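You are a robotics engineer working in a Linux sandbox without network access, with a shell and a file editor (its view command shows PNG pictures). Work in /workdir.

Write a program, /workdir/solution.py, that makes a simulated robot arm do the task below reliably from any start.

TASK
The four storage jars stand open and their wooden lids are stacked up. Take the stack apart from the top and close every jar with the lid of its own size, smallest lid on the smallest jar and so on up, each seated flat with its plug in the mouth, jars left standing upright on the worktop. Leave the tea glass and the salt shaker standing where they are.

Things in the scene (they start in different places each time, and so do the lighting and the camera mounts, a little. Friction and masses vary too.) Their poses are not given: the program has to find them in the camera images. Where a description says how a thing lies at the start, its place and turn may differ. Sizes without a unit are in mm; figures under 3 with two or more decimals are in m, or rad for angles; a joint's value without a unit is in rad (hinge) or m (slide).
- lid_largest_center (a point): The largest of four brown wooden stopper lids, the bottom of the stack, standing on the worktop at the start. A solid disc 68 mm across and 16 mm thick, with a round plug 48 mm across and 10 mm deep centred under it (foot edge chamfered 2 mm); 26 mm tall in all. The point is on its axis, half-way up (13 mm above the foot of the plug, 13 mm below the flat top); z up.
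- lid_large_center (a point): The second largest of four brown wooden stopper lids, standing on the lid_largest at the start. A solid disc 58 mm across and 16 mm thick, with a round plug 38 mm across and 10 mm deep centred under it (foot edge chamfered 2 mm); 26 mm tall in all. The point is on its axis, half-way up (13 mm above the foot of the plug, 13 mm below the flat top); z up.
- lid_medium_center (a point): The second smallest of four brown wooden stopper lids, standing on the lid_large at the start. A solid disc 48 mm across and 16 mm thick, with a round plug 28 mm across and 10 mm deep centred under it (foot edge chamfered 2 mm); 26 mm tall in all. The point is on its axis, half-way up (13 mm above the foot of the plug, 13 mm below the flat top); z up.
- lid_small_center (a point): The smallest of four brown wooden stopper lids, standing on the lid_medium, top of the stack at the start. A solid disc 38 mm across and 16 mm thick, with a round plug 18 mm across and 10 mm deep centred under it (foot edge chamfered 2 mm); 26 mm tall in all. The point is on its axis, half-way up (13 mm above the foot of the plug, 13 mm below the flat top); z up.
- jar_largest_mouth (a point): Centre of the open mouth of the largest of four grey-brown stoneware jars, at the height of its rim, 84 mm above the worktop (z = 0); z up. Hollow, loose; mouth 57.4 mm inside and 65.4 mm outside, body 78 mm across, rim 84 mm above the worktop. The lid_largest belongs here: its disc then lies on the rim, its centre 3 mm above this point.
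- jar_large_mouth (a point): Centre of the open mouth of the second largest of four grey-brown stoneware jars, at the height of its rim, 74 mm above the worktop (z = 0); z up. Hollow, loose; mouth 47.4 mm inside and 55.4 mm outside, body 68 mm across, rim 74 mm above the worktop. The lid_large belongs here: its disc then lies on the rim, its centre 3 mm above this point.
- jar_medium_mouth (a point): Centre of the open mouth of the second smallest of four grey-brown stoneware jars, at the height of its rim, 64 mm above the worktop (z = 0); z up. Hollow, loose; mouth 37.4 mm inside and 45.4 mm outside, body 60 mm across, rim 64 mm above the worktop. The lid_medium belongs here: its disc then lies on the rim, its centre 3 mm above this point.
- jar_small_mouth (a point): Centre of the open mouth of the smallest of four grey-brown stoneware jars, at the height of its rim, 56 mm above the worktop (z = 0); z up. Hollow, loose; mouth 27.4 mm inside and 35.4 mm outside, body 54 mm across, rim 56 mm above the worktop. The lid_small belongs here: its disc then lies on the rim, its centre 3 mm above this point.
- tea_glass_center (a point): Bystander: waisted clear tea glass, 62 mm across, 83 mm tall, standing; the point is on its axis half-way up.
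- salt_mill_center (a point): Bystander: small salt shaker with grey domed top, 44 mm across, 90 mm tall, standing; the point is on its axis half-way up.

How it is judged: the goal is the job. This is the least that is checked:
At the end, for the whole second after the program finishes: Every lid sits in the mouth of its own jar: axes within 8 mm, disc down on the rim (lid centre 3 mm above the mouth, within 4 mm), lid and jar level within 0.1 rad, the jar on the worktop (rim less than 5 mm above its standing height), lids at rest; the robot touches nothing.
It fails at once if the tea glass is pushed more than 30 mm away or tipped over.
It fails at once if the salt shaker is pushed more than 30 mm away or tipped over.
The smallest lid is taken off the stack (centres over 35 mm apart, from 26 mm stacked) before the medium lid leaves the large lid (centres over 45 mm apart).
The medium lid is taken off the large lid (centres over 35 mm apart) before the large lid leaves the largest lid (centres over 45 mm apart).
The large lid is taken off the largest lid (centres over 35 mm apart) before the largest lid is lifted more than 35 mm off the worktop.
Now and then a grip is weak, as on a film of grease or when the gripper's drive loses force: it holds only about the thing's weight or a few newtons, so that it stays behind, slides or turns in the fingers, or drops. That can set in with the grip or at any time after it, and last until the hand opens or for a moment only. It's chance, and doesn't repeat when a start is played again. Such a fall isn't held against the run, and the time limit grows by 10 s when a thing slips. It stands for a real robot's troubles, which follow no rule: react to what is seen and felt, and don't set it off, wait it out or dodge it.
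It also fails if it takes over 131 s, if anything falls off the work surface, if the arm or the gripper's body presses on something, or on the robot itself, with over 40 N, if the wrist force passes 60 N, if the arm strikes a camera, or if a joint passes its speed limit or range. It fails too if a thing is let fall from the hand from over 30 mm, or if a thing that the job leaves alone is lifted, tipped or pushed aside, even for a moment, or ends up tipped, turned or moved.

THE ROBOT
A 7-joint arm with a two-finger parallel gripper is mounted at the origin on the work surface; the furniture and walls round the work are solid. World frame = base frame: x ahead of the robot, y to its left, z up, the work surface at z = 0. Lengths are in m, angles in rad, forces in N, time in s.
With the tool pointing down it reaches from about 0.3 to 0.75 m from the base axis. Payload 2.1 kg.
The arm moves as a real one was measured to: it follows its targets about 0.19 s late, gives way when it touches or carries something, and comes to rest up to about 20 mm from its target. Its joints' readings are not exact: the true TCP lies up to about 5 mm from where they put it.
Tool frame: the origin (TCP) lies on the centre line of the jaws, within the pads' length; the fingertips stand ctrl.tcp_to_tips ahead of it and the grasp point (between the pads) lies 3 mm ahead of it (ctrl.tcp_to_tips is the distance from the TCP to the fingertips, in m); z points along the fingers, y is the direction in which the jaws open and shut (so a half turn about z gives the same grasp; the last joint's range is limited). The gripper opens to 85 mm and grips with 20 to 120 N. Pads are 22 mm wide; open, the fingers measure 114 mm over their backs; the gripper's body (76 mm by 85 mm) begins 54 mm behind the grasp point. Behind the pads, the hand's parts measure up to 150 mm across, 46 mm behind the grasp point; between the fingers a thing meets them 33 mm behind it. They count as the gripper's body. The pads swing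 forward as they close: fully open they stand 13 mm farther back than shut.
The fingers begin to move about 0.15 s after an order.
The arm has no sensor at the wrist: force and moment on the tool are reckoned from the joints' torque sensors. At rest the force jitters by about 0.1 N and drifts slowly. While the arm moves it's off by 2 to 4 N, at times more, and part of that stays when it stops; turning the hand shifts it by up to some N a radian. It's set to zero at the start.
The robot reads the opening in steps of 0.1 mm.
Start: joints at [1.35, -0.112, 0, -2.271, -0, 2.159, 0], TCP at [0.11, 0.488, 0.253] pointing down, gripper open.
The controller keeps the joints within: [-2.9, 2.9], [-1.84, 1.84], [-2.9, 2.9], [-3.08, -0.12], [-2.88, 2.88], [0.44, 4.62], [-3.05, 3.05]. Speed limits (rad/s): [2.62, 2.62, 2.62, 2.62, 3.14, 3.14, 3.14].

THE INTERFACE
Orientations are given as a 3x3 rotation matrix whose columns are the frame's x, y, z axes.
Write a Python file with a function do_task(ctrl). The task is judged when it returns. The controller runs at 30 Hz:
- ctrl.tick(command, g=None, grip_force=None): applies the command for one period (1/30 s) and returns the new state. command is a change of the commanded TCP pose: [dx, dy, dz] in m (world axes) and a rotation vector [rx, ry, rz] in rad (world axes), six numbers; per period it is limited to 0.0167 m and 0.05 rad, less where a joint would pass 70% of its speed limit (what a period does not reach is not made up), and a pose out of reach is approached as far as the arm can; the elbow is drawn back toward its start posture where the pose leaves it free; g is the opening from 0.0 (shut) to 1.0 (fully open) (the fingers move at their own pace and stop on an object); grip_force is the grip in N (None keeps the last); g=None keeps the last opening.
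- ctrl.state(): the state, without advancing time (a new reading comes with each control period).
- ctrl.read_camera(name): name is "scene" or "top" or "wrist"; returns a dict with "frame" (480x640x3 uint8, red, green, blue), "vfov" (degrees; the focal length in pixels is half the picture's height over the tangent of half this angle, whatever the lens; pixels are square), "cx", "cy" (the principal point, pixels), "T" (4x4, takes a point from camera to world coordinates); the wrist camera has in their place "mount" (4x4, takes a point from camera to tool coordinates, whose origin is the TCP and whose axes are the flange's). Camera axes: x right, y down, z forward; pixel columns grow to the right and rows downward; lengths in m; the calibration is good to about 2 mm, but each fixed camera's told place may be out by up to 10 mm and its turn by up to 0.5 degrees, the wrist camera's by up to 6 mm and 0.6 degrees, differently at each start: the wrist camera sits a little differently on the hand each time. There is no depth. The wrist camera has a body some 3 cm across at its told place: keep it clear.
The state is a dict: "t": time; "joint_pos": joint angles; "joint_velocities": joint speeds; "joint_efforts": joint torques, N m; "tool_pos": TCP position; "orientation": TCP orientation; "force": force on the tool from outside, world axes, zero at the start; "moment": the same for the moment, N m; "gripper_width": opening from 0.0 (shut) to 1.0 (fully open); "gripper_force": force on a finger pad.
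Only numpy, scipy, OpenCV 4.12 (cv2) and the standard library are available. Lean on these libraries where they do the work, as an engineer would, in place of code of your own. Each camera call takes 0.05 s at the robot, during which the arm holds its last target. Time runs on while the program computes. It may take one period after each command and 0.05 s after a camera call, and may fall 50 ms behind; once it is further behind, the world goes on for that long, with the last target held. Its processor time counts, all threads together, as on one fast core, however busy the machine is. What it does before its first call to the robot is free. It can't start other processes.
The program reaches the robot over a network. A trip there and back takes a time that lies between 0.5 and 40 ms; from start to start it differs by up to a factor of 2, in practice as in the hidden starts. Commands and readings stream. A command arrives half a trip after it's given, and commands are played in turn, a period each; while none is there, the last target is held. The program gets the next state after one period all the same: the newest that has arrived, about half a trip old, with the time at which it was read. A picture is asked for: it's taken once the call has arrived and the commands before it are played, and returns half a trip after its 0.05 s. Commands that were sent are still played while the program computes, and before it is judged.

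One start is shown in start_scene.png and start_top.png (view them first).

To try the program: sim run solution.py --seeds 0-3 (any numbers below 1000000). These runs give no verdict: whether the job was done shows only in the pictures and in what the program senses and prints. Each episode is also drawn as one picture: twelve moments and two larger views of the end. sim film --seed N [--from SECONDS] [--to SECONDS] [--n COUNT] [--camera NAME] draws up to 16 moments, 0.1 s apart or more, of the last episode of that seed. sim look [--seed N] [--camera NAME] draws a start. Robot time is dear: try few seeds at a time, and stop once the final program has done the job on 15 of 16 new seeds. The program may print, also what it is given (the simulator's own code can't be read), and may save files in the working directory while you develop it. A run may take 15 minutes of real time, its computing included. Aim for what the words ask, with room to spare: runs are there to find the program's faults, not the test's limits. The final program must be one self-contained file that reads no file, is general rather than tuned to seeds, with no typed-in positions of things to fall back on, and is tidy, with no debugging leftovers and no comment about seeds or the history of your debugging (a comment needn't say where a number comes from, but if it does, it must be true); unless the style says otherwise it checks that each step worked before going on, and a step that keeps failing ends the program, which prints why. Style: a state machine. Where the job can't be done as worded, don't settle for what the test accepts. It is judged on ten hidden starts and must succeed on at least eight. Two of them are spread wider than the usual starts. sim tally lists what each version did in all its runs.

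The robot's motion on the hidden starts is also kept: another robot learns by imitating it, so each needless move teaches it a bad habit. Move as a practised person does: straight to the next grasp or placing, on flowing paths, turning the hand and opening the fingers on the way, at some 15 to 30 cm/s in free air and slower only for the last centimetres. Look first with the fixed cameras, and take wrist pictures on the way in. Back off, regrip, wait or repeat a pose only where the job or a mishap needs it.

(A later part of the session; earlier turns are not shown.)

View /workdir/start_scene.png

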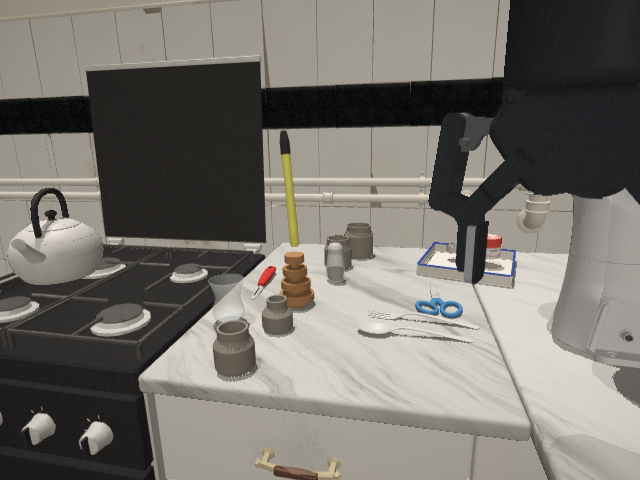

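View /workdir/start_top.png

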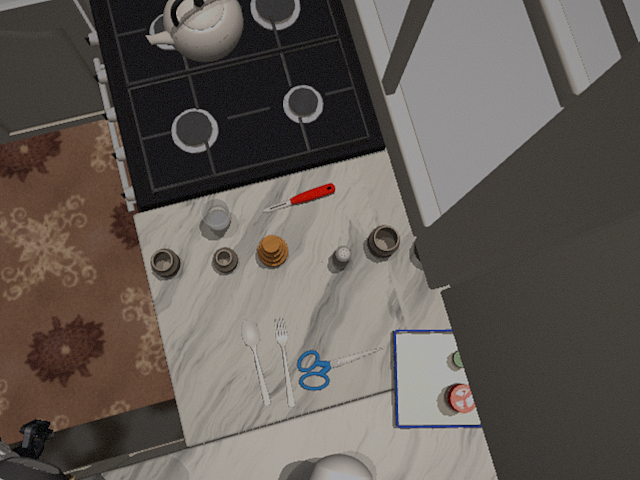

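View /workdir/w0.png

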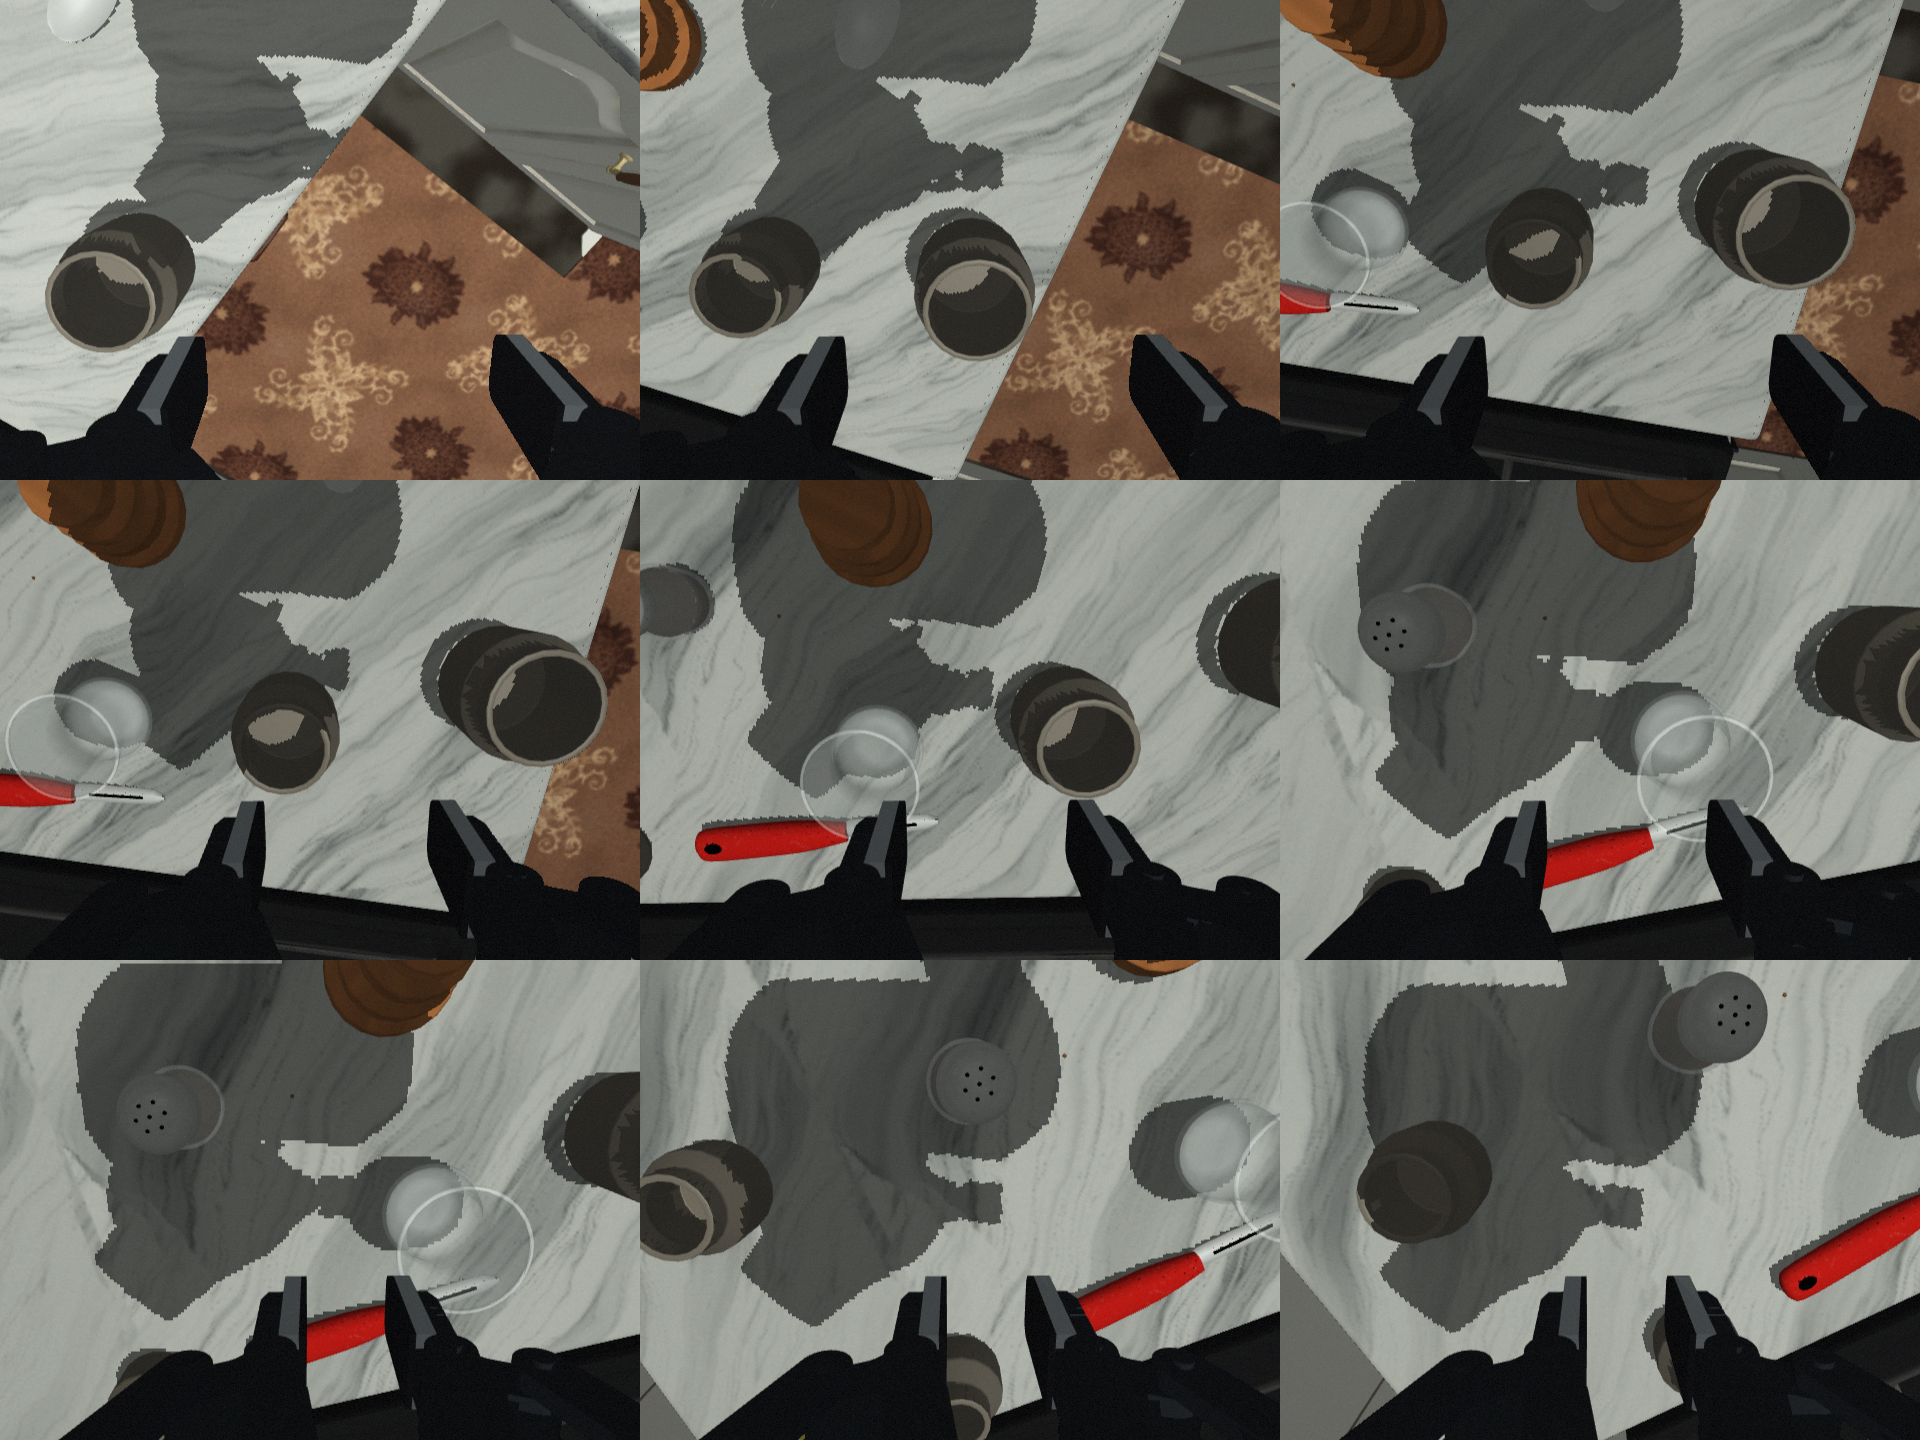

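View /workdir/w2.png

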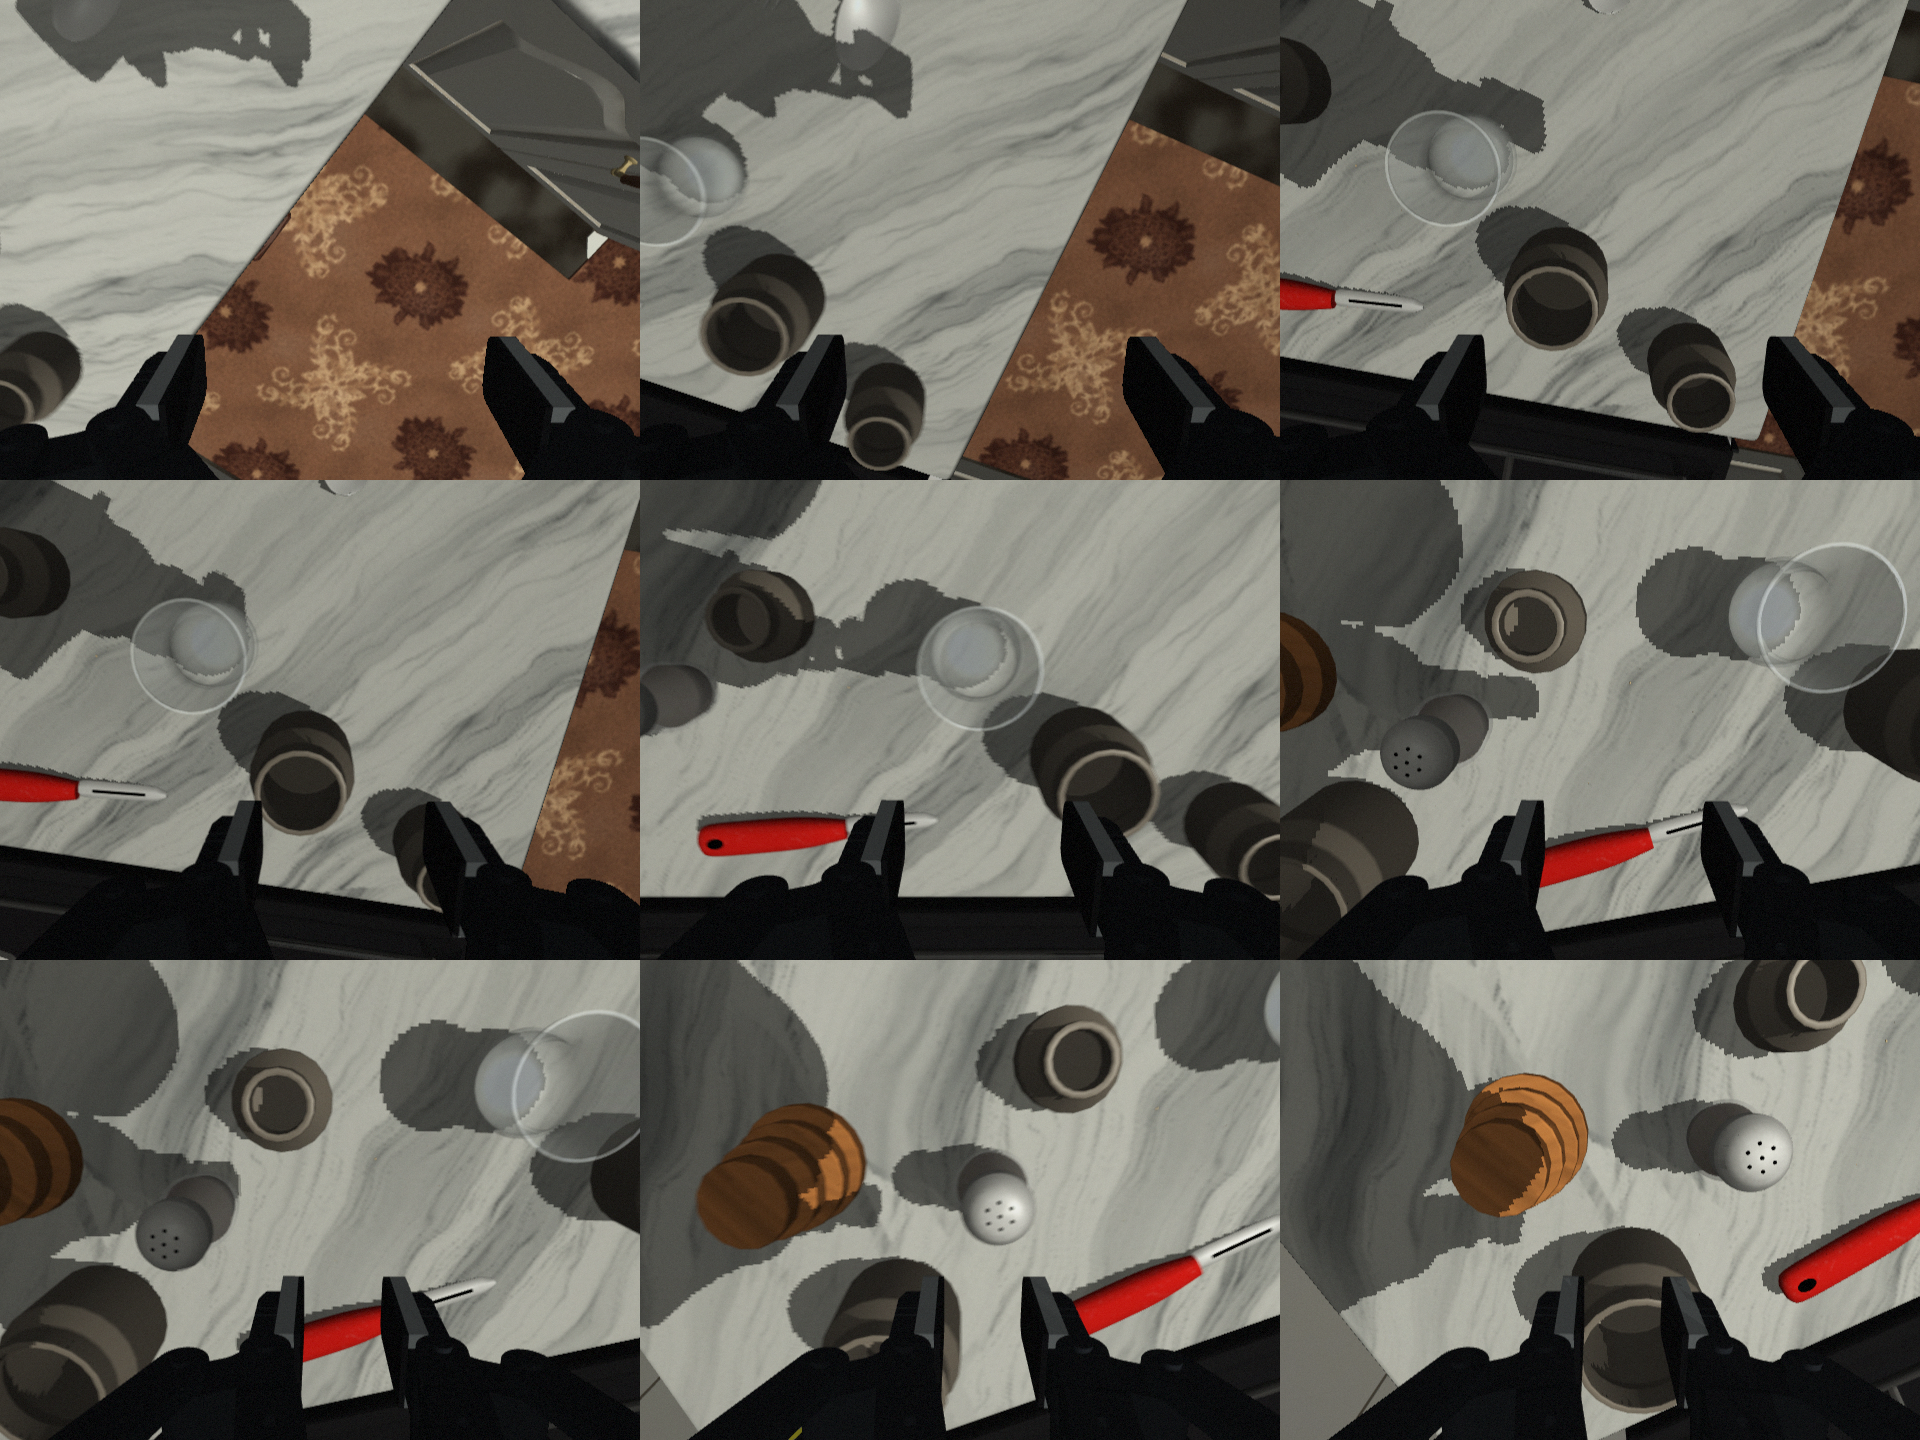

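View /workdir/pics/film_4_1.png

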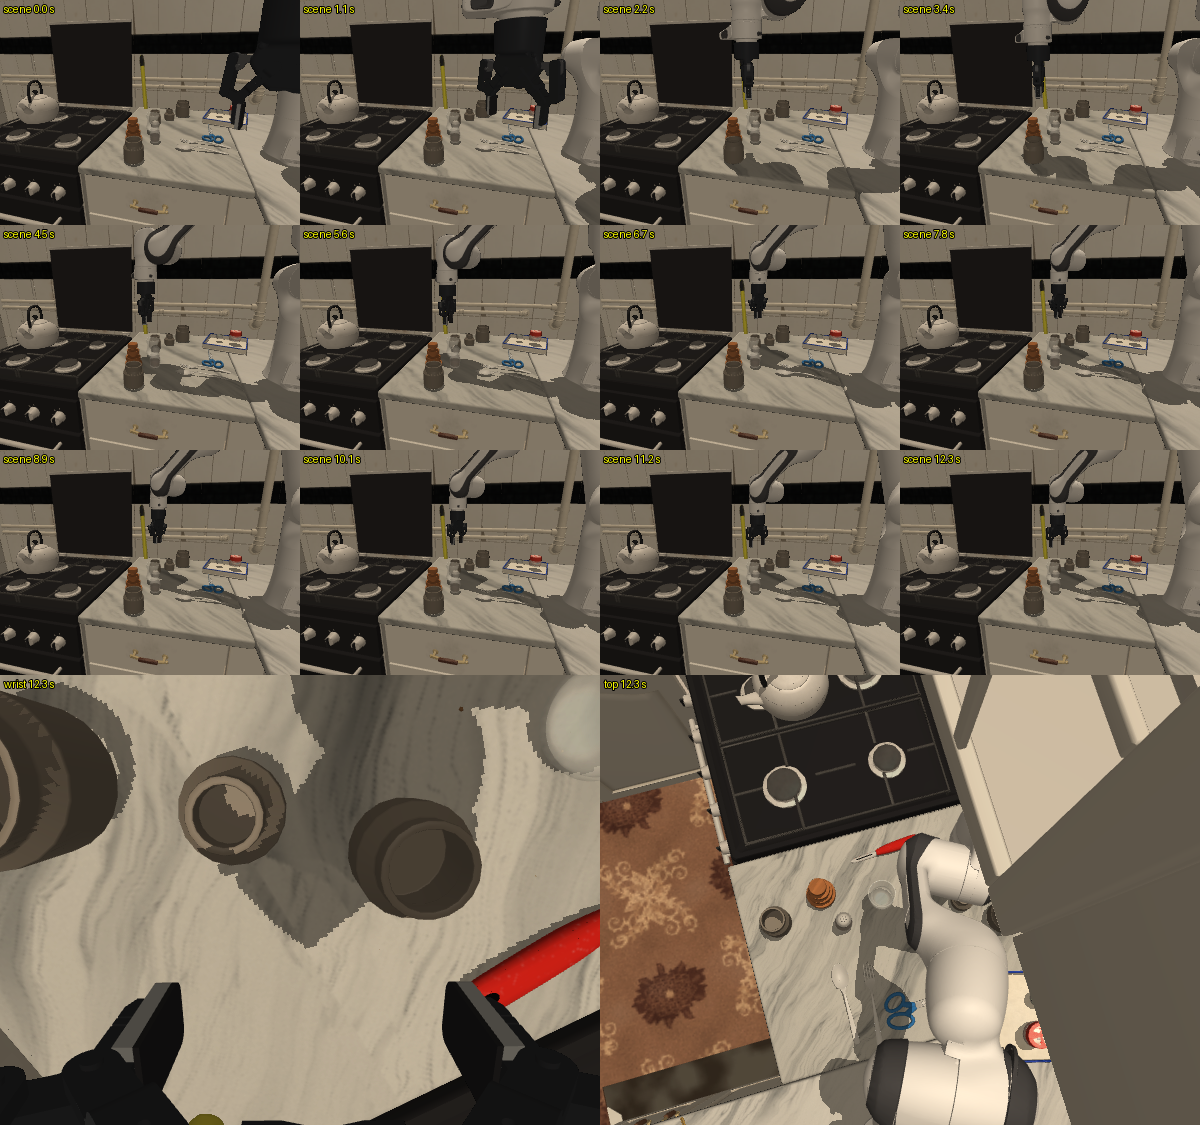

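```bash
cd /workdir; cat > dev/a2.py <<'E'
import pickle,numpy as np,cv2,glob
rows=[]
for k,f in enumerate(sorted(glob.glob('data/p1_*'))):
    log,pics=pickle.load(open(f,'rb'))
    w=[c for c in pics if c['name']=='wrist']
    r=[]
    for c in (pics[0],pics[1],w[[11,14,11][k]]):
        im=cv2.GaussianBlur(c['frame'].astype('f4'),(0,0),1.0)+4
        ch=np.log(im[...,0]/im[...,2]); m=np.median(ch); print(m)
        r.append(np.clip((ch-m)*400+100,0,255).astype('u1'))
    rows.append(np.hstack(r))
cv2.imwrite('o.png',np.vstack(rows))
ims=[]
for f,b in (('pics/look_1.png',(220,210,380,380)),('pics/look_7.png',(170,200,370,370)),('pics/look_10.png',(190,190,400,360)),('pics/look_16.png',(210,210,390,380))):
    ims.append(cv2.resize(cv2.imread(f)[b[1]:b[3],b[0]:b[2]],None,fx=5,fy=5,interpolation=cv2.INTER_CUBIC))
a=np.hstack(ims[:2]); b=np.hstack(ims[2:]); W=max(a.shape[1],b.shape[1])
cv2.imwrite('o2.png',np.vstack([np.pad(x,((0,0),(0,W-x.shape[1]),(0,0))) for x in(a,b)]))
E
python3 dev/a2.py; for s in $(seq 6 29); do sim look --seed $s --camera top; done >/dev/null; python3 -c "
import cv2,numpy as np
ims=[cv2.imread(f'pics/look_{i}.png')[120:350,120:460] for i in range(19,43)]
cv2.imwrite('m0.png',np.vstack([np.hstack(ims[i:i+6]) for i in range(0,24,6)]))"
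```

View /workdir/o.png

View /workdir/o2.png

View /workdir/m0.png

```text
0.056264915
0.10140987
0.018738508
0.112427875
0.17317905
0.12851852
0.06134882
0.12751293
0.059149154
```

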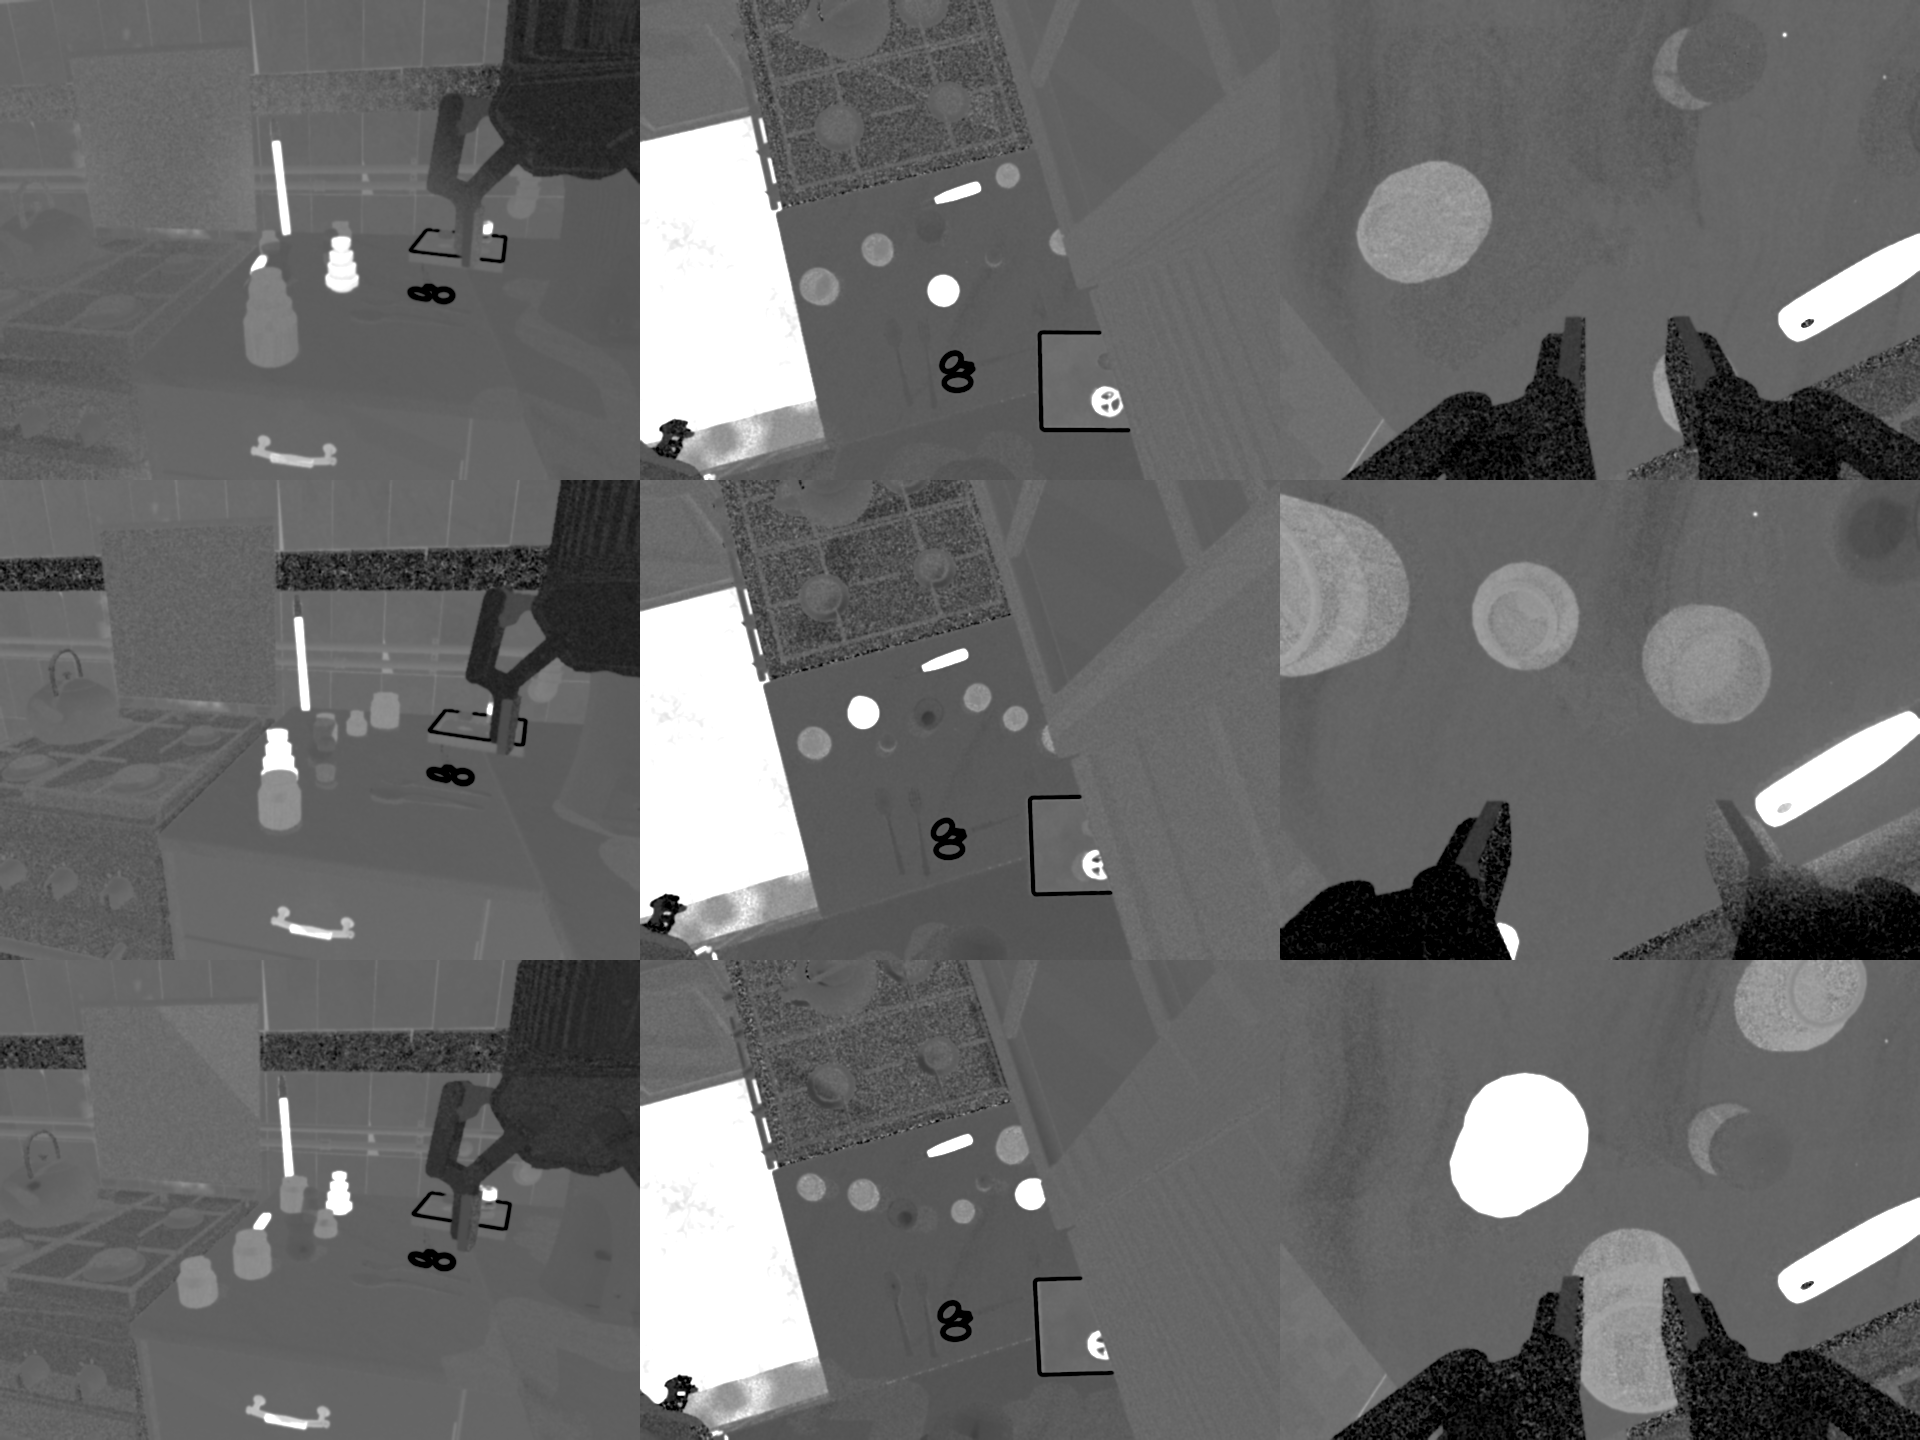

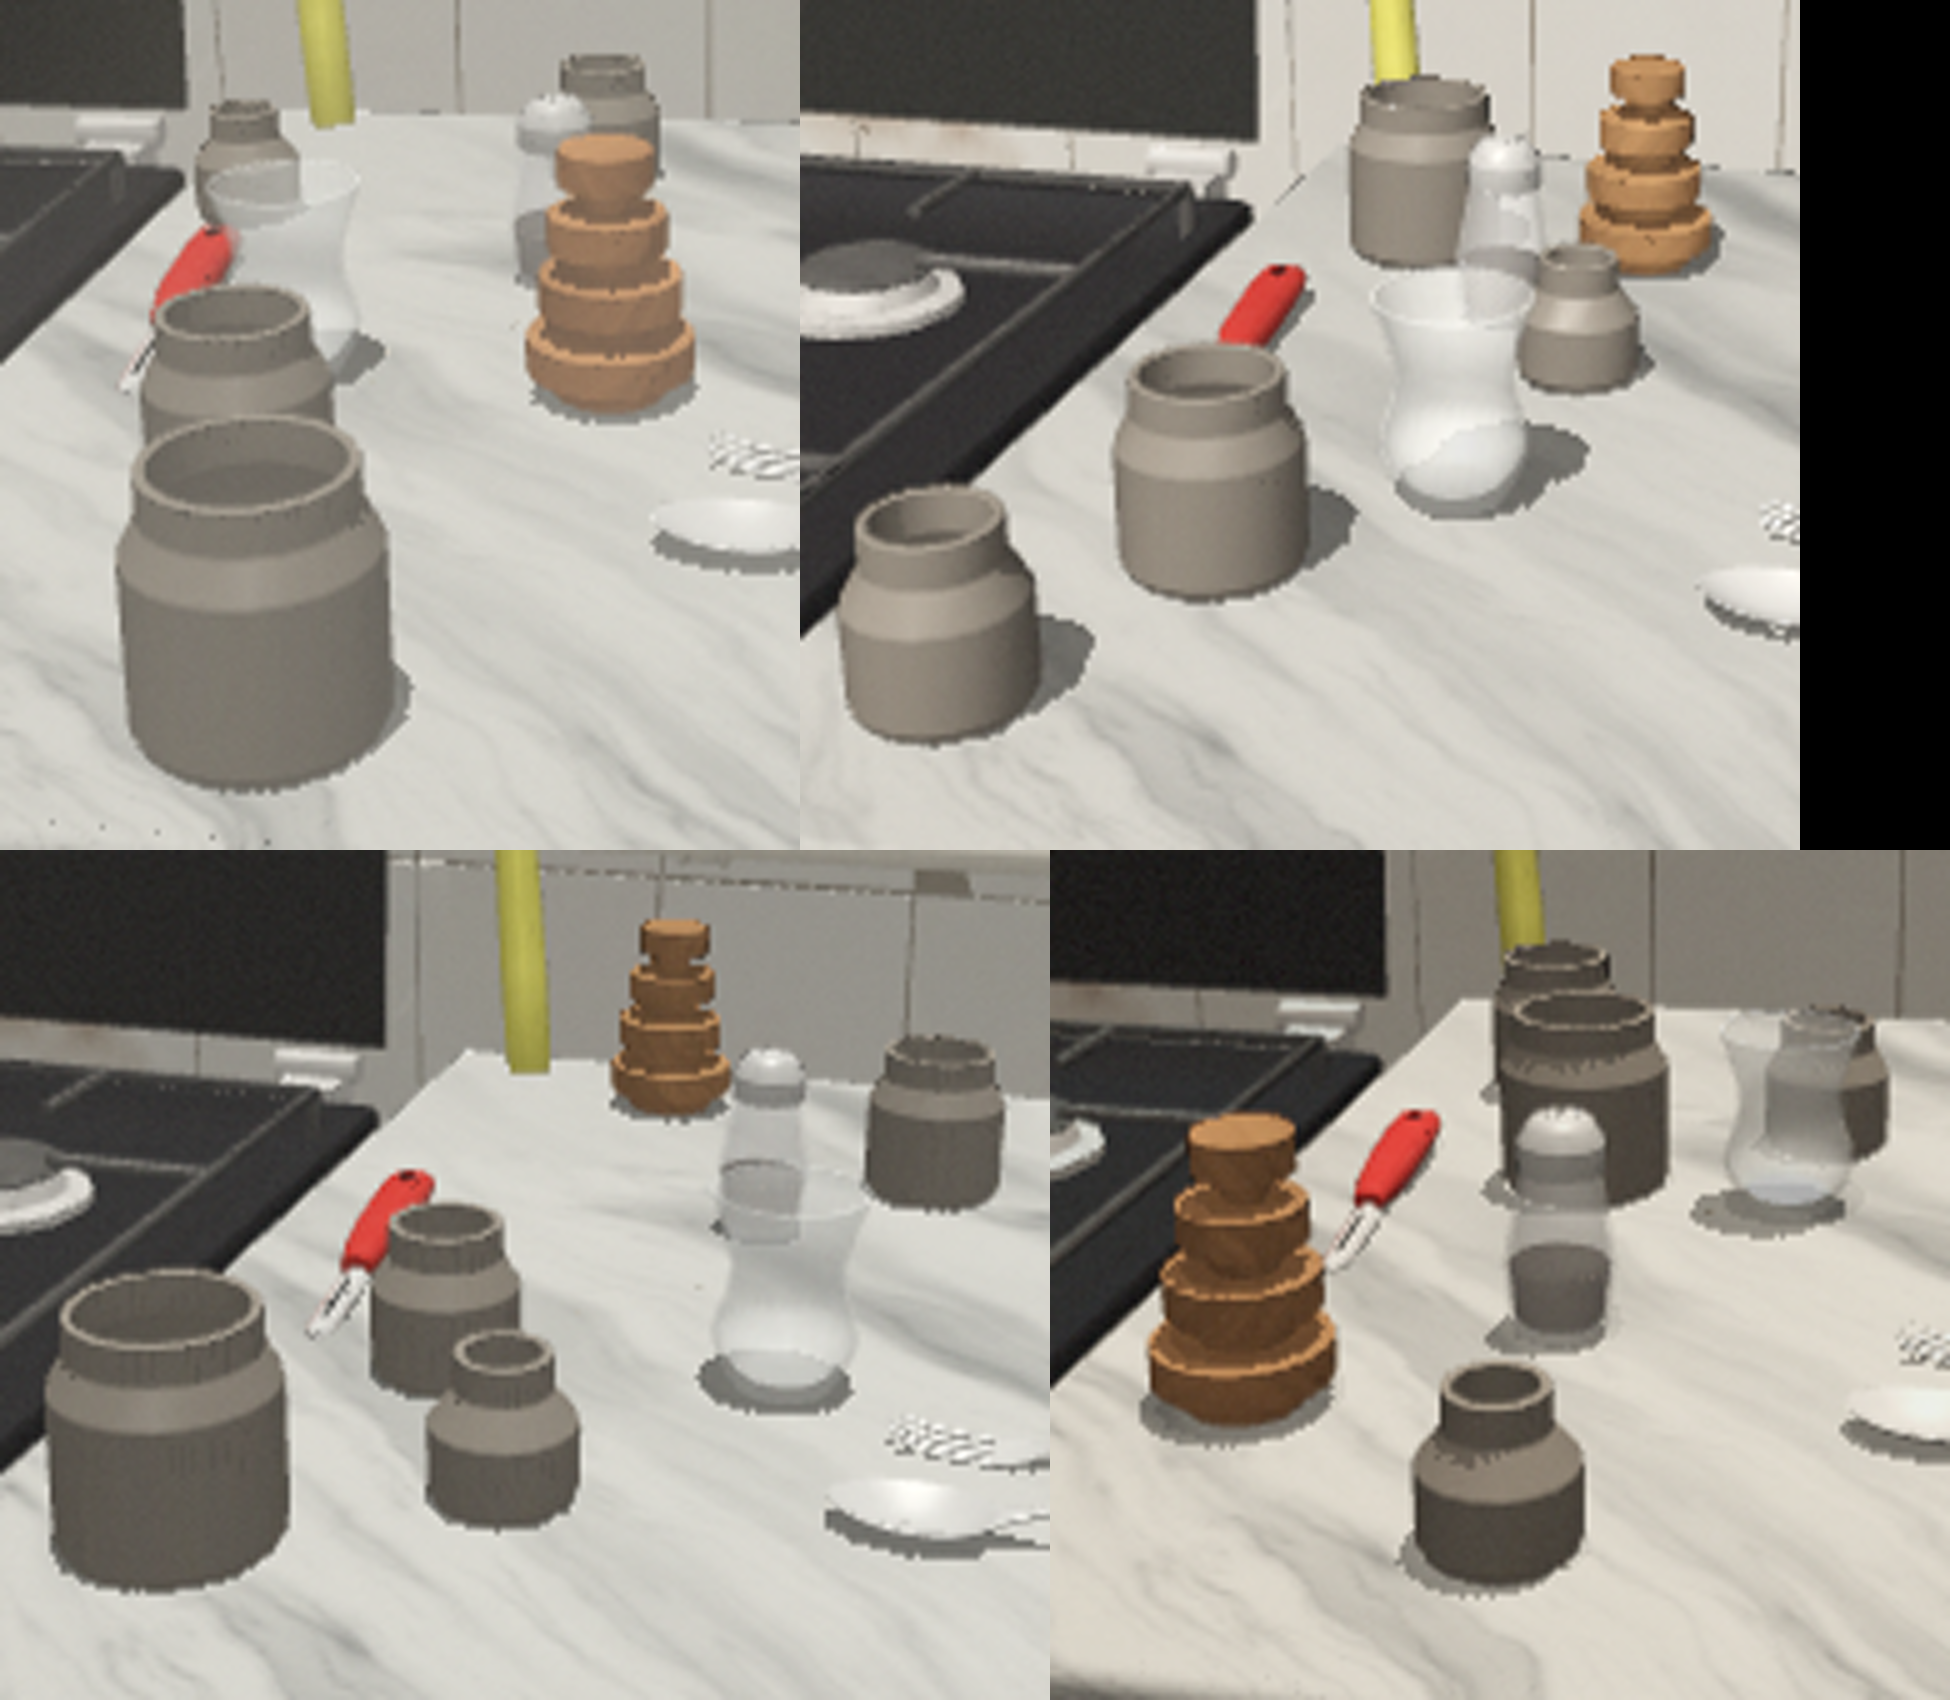

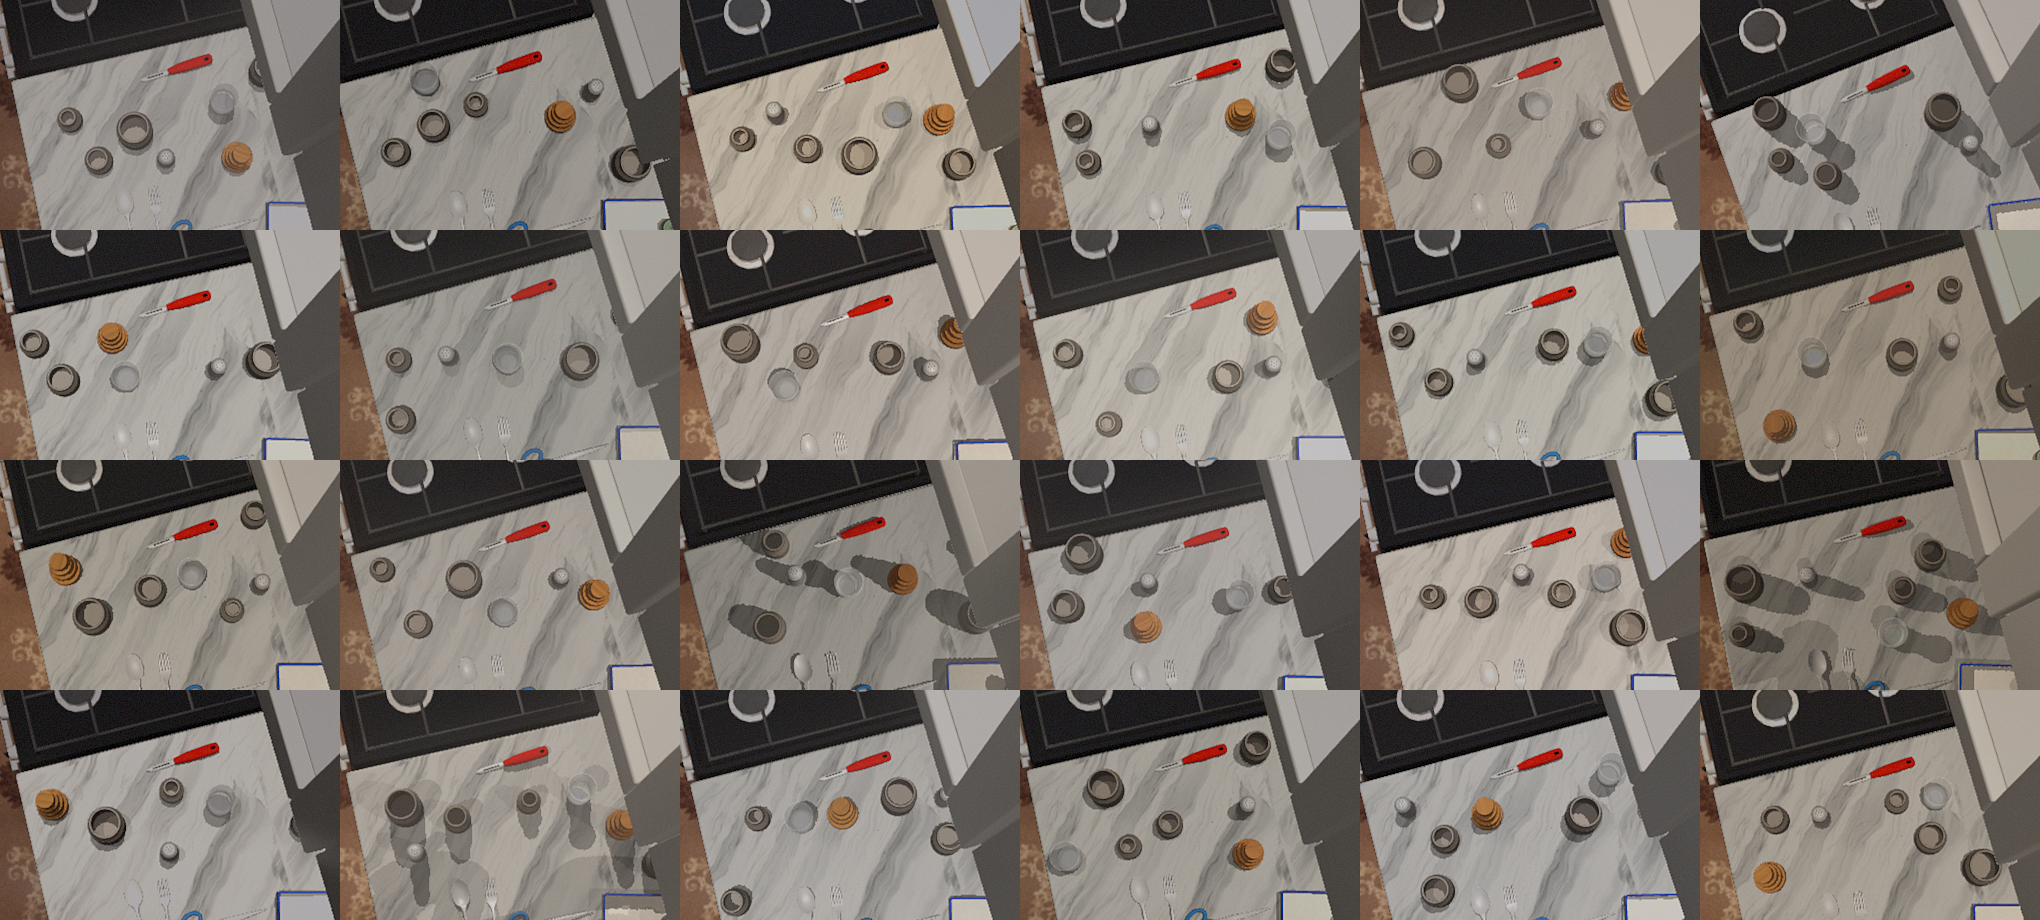

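```bash
cd /workdir; cat > dev/p2.py <<'E'
import numpy as np, pickle, time, os
def do_task(ctrl):
    s=ctrl.state(); log=[]; pics=[]
    def snap(n):
        a=ctrl.state(); c=ctrl.read_camera(n); c['name']=n; c['s0']=a; c['s1']=ctrl.state(); c['i']=len(log); pics.append(c)
    for n in ('scene','top','wrist'): snap(n)
    p=np.array([0.11,0.488,0.253]); yaw=1.35
    def go(q,y,T,hold,g=None):
        nonlocal p,yaw
        p0,y0=p.copy(),yaw; n=int(T*30)
        for i in range(1,n+hold+1):
            u=min(1,i/n); u=u*u*(3-2*u)
            pn=p0+(np.array(q)-p0)*u; yn=y0+(y-y0)*u
            s=ctrl.tick([*(pn-p),0,0,yn-yaw],g); p,yaw=pn,yn
            log.append((p.copy(),yaw,s))
            if i%12==0 and i<n and len(log)>30: snap('wrist')
        snap('wrist')
    go([0.50,0.20,0.21],0.3,1.8,0)
    go([0.57,-0.14,0.19],-0.3,1.8,12)
    for i in range(2): log.append((p.copy(),yaw,ctrl.tick([0]*6)))
    k=len([f for f in os.listdir('/workdir/data') if f.startswith('p2')])
    pickle.dump((log,pics),open('/workdir/data/p2_%02d_%d.pkl'%(k,int(pics[0]['T'][0,3]*1e5)),'wb'))
E
sim run dev/p2.py --seeds 3,4,5,10,11,13,16,20,23,25,26 | grep -v -e peaks -e drawn; ls data
```

```bash
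cd /workdir; cat > dev/id.py <<'E'
import pickle,numpy as np,glob
from scipy.optimize import least_squares
log,pics=pickle.load(open(sorted(glob.glob('data/p1_*'))[0],'rb'))
t=np.array([s['t'] for _,_,s in log]); u=np.array([p for p,_,_ in log]); y=np.array([s['tool_pos'] for _,_,s in log])
def sim(w,z,d):
    dt=.002; T=np.arange(0,t[-1]+dt,dt); i=np.clip(np.searchsorted(t,T-d+1/30,side='right')-1,0,None)
    U=np.stack([np.interp(T-d,t,u[:,k]) for k in range(3)],1); x=u[0].copy(); v=0*x; o=[]
    for a in U: v=v+dt*(w*w*(a-x)-2*z*w*v); x=x+dt*v; o.append(x)
    o=np.array(o); return np.stack([np.interp(t,T,o[:,k]) for k in range(3)],1)
r=least_squares(lambda q:((sim(*q)-y)-(sim(*q)-y).mean(0)).ravel(),[10,.7,.03],diff_step=1e-2); print(r.x,np.std(r.fun))
np.set_printoptions(precision=1,suppress=True)
print(((y-sim(*r.x))*1000)[::6])
E
python3 dev/id.py
```

```text
seed 3: ran (6.13 s)
seed 4: ran (6.15 s)
seed 5: ran (6.22 s)
seed 10: ran (6.27 s)
seed 11: ran (6.22 s)
seed 13: ran (6.28 s)
seed 16: ran (6.29 s, 0.07 s of it while the program computed)
seed 20: ran (6.27 s)
seed 23: ran (6.21 s)
seed 25: ran (6.26 s)
seed 26: ran (6.12 s)
11 run
p0.pkl
p1_0_314473.pkl
p1_1_314473.pkl
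p1_2_314473.pkl
p2_00_11919.pkl
p2_01_13731.pkl
p2_02_14338.pkl
p2_03_14122.pkl
p2_04_11898.pkl
p2_05_13495.pkl
p2_06_13017.pkl
p2_07_12077.pkl
p2_08_12616.pkl
p2_09_12278.pkl
p2_10_11928.pkl
```

```text
[9.71277834 0.61227138 0.07469973] 0.002534033949178315
[[-0.9 -0.2 -2.7]
 [-1.3  0.3 -2.7]
 [-0.6  4.8 -5.5]
 [-0.   6.2 -6.6]
 [ 2.8  5.3 -5.7]
 [ 1.6  4.2 -4.7]
 [ 0.4  0.8 -2.3]
 [-5.8 -2.5 -1.4]
 [-7.4 -5.5 -1. ]
 [-7.8 -5.9 -2. ]
 [-6.8 -4.7 -2.4]
 [-4.5 -6.  -3.6]
 [-3.3 -5.3 -4. ]
 [-2.9 -4.8 -4. ]
 [-2.8 -5.  -4. ]
 [-2.9 -4.8 -3.8]
 [-2.5 -4.2 -2.2]
 [-1.  -2.2 -0.1]
 [-1.2 -2.  -0.2]
 [-6.6 -3.4 -2.3]
 [-8.  -1.5 -2.1]
 [-7.5 -3.3 -2.5]
 [-6.2 -3.1 -3. ]
 [-5.5 -2.  -3.4]
 [-5.4 -2.  -3.6]
 [-5.3 -1.6 -3.8]
 [-5.6 -0.8 -3.3]
 [-6.  -0.4 -2.3]
 [-5.7 -0.1 -2.2]
 [-4.9 -1.9 -3.1]
 [-3.4 -1.8 -4.1]
 [-2.2 -2.4 -4.6]
 [-1.3 -1.6 -4.8]
 [-1.  -1.3 -5.1]
 [-0.7 -1.  -5.3]
 [-0.1 -0.4 -5.6]
 [ 0.6  0.6 -5.9]
 [ 0.5  0.6 -6.2]
 [ 0.4  1.  -6.5]
 [-0.   1.5 -5.8]
 [-0.7  2.1 -4.2]
 [-0.7  2.  -4.5]
 [-0.5  1.8 -4.7]
 [-0.5  1.9 -4.4]
 [-2.5  2.3 -2.2]
 [-4.1  2.2 -1.9]
 [-4.   2.4 -3.4]
 [-3.9  2.4 -4.4]]
```

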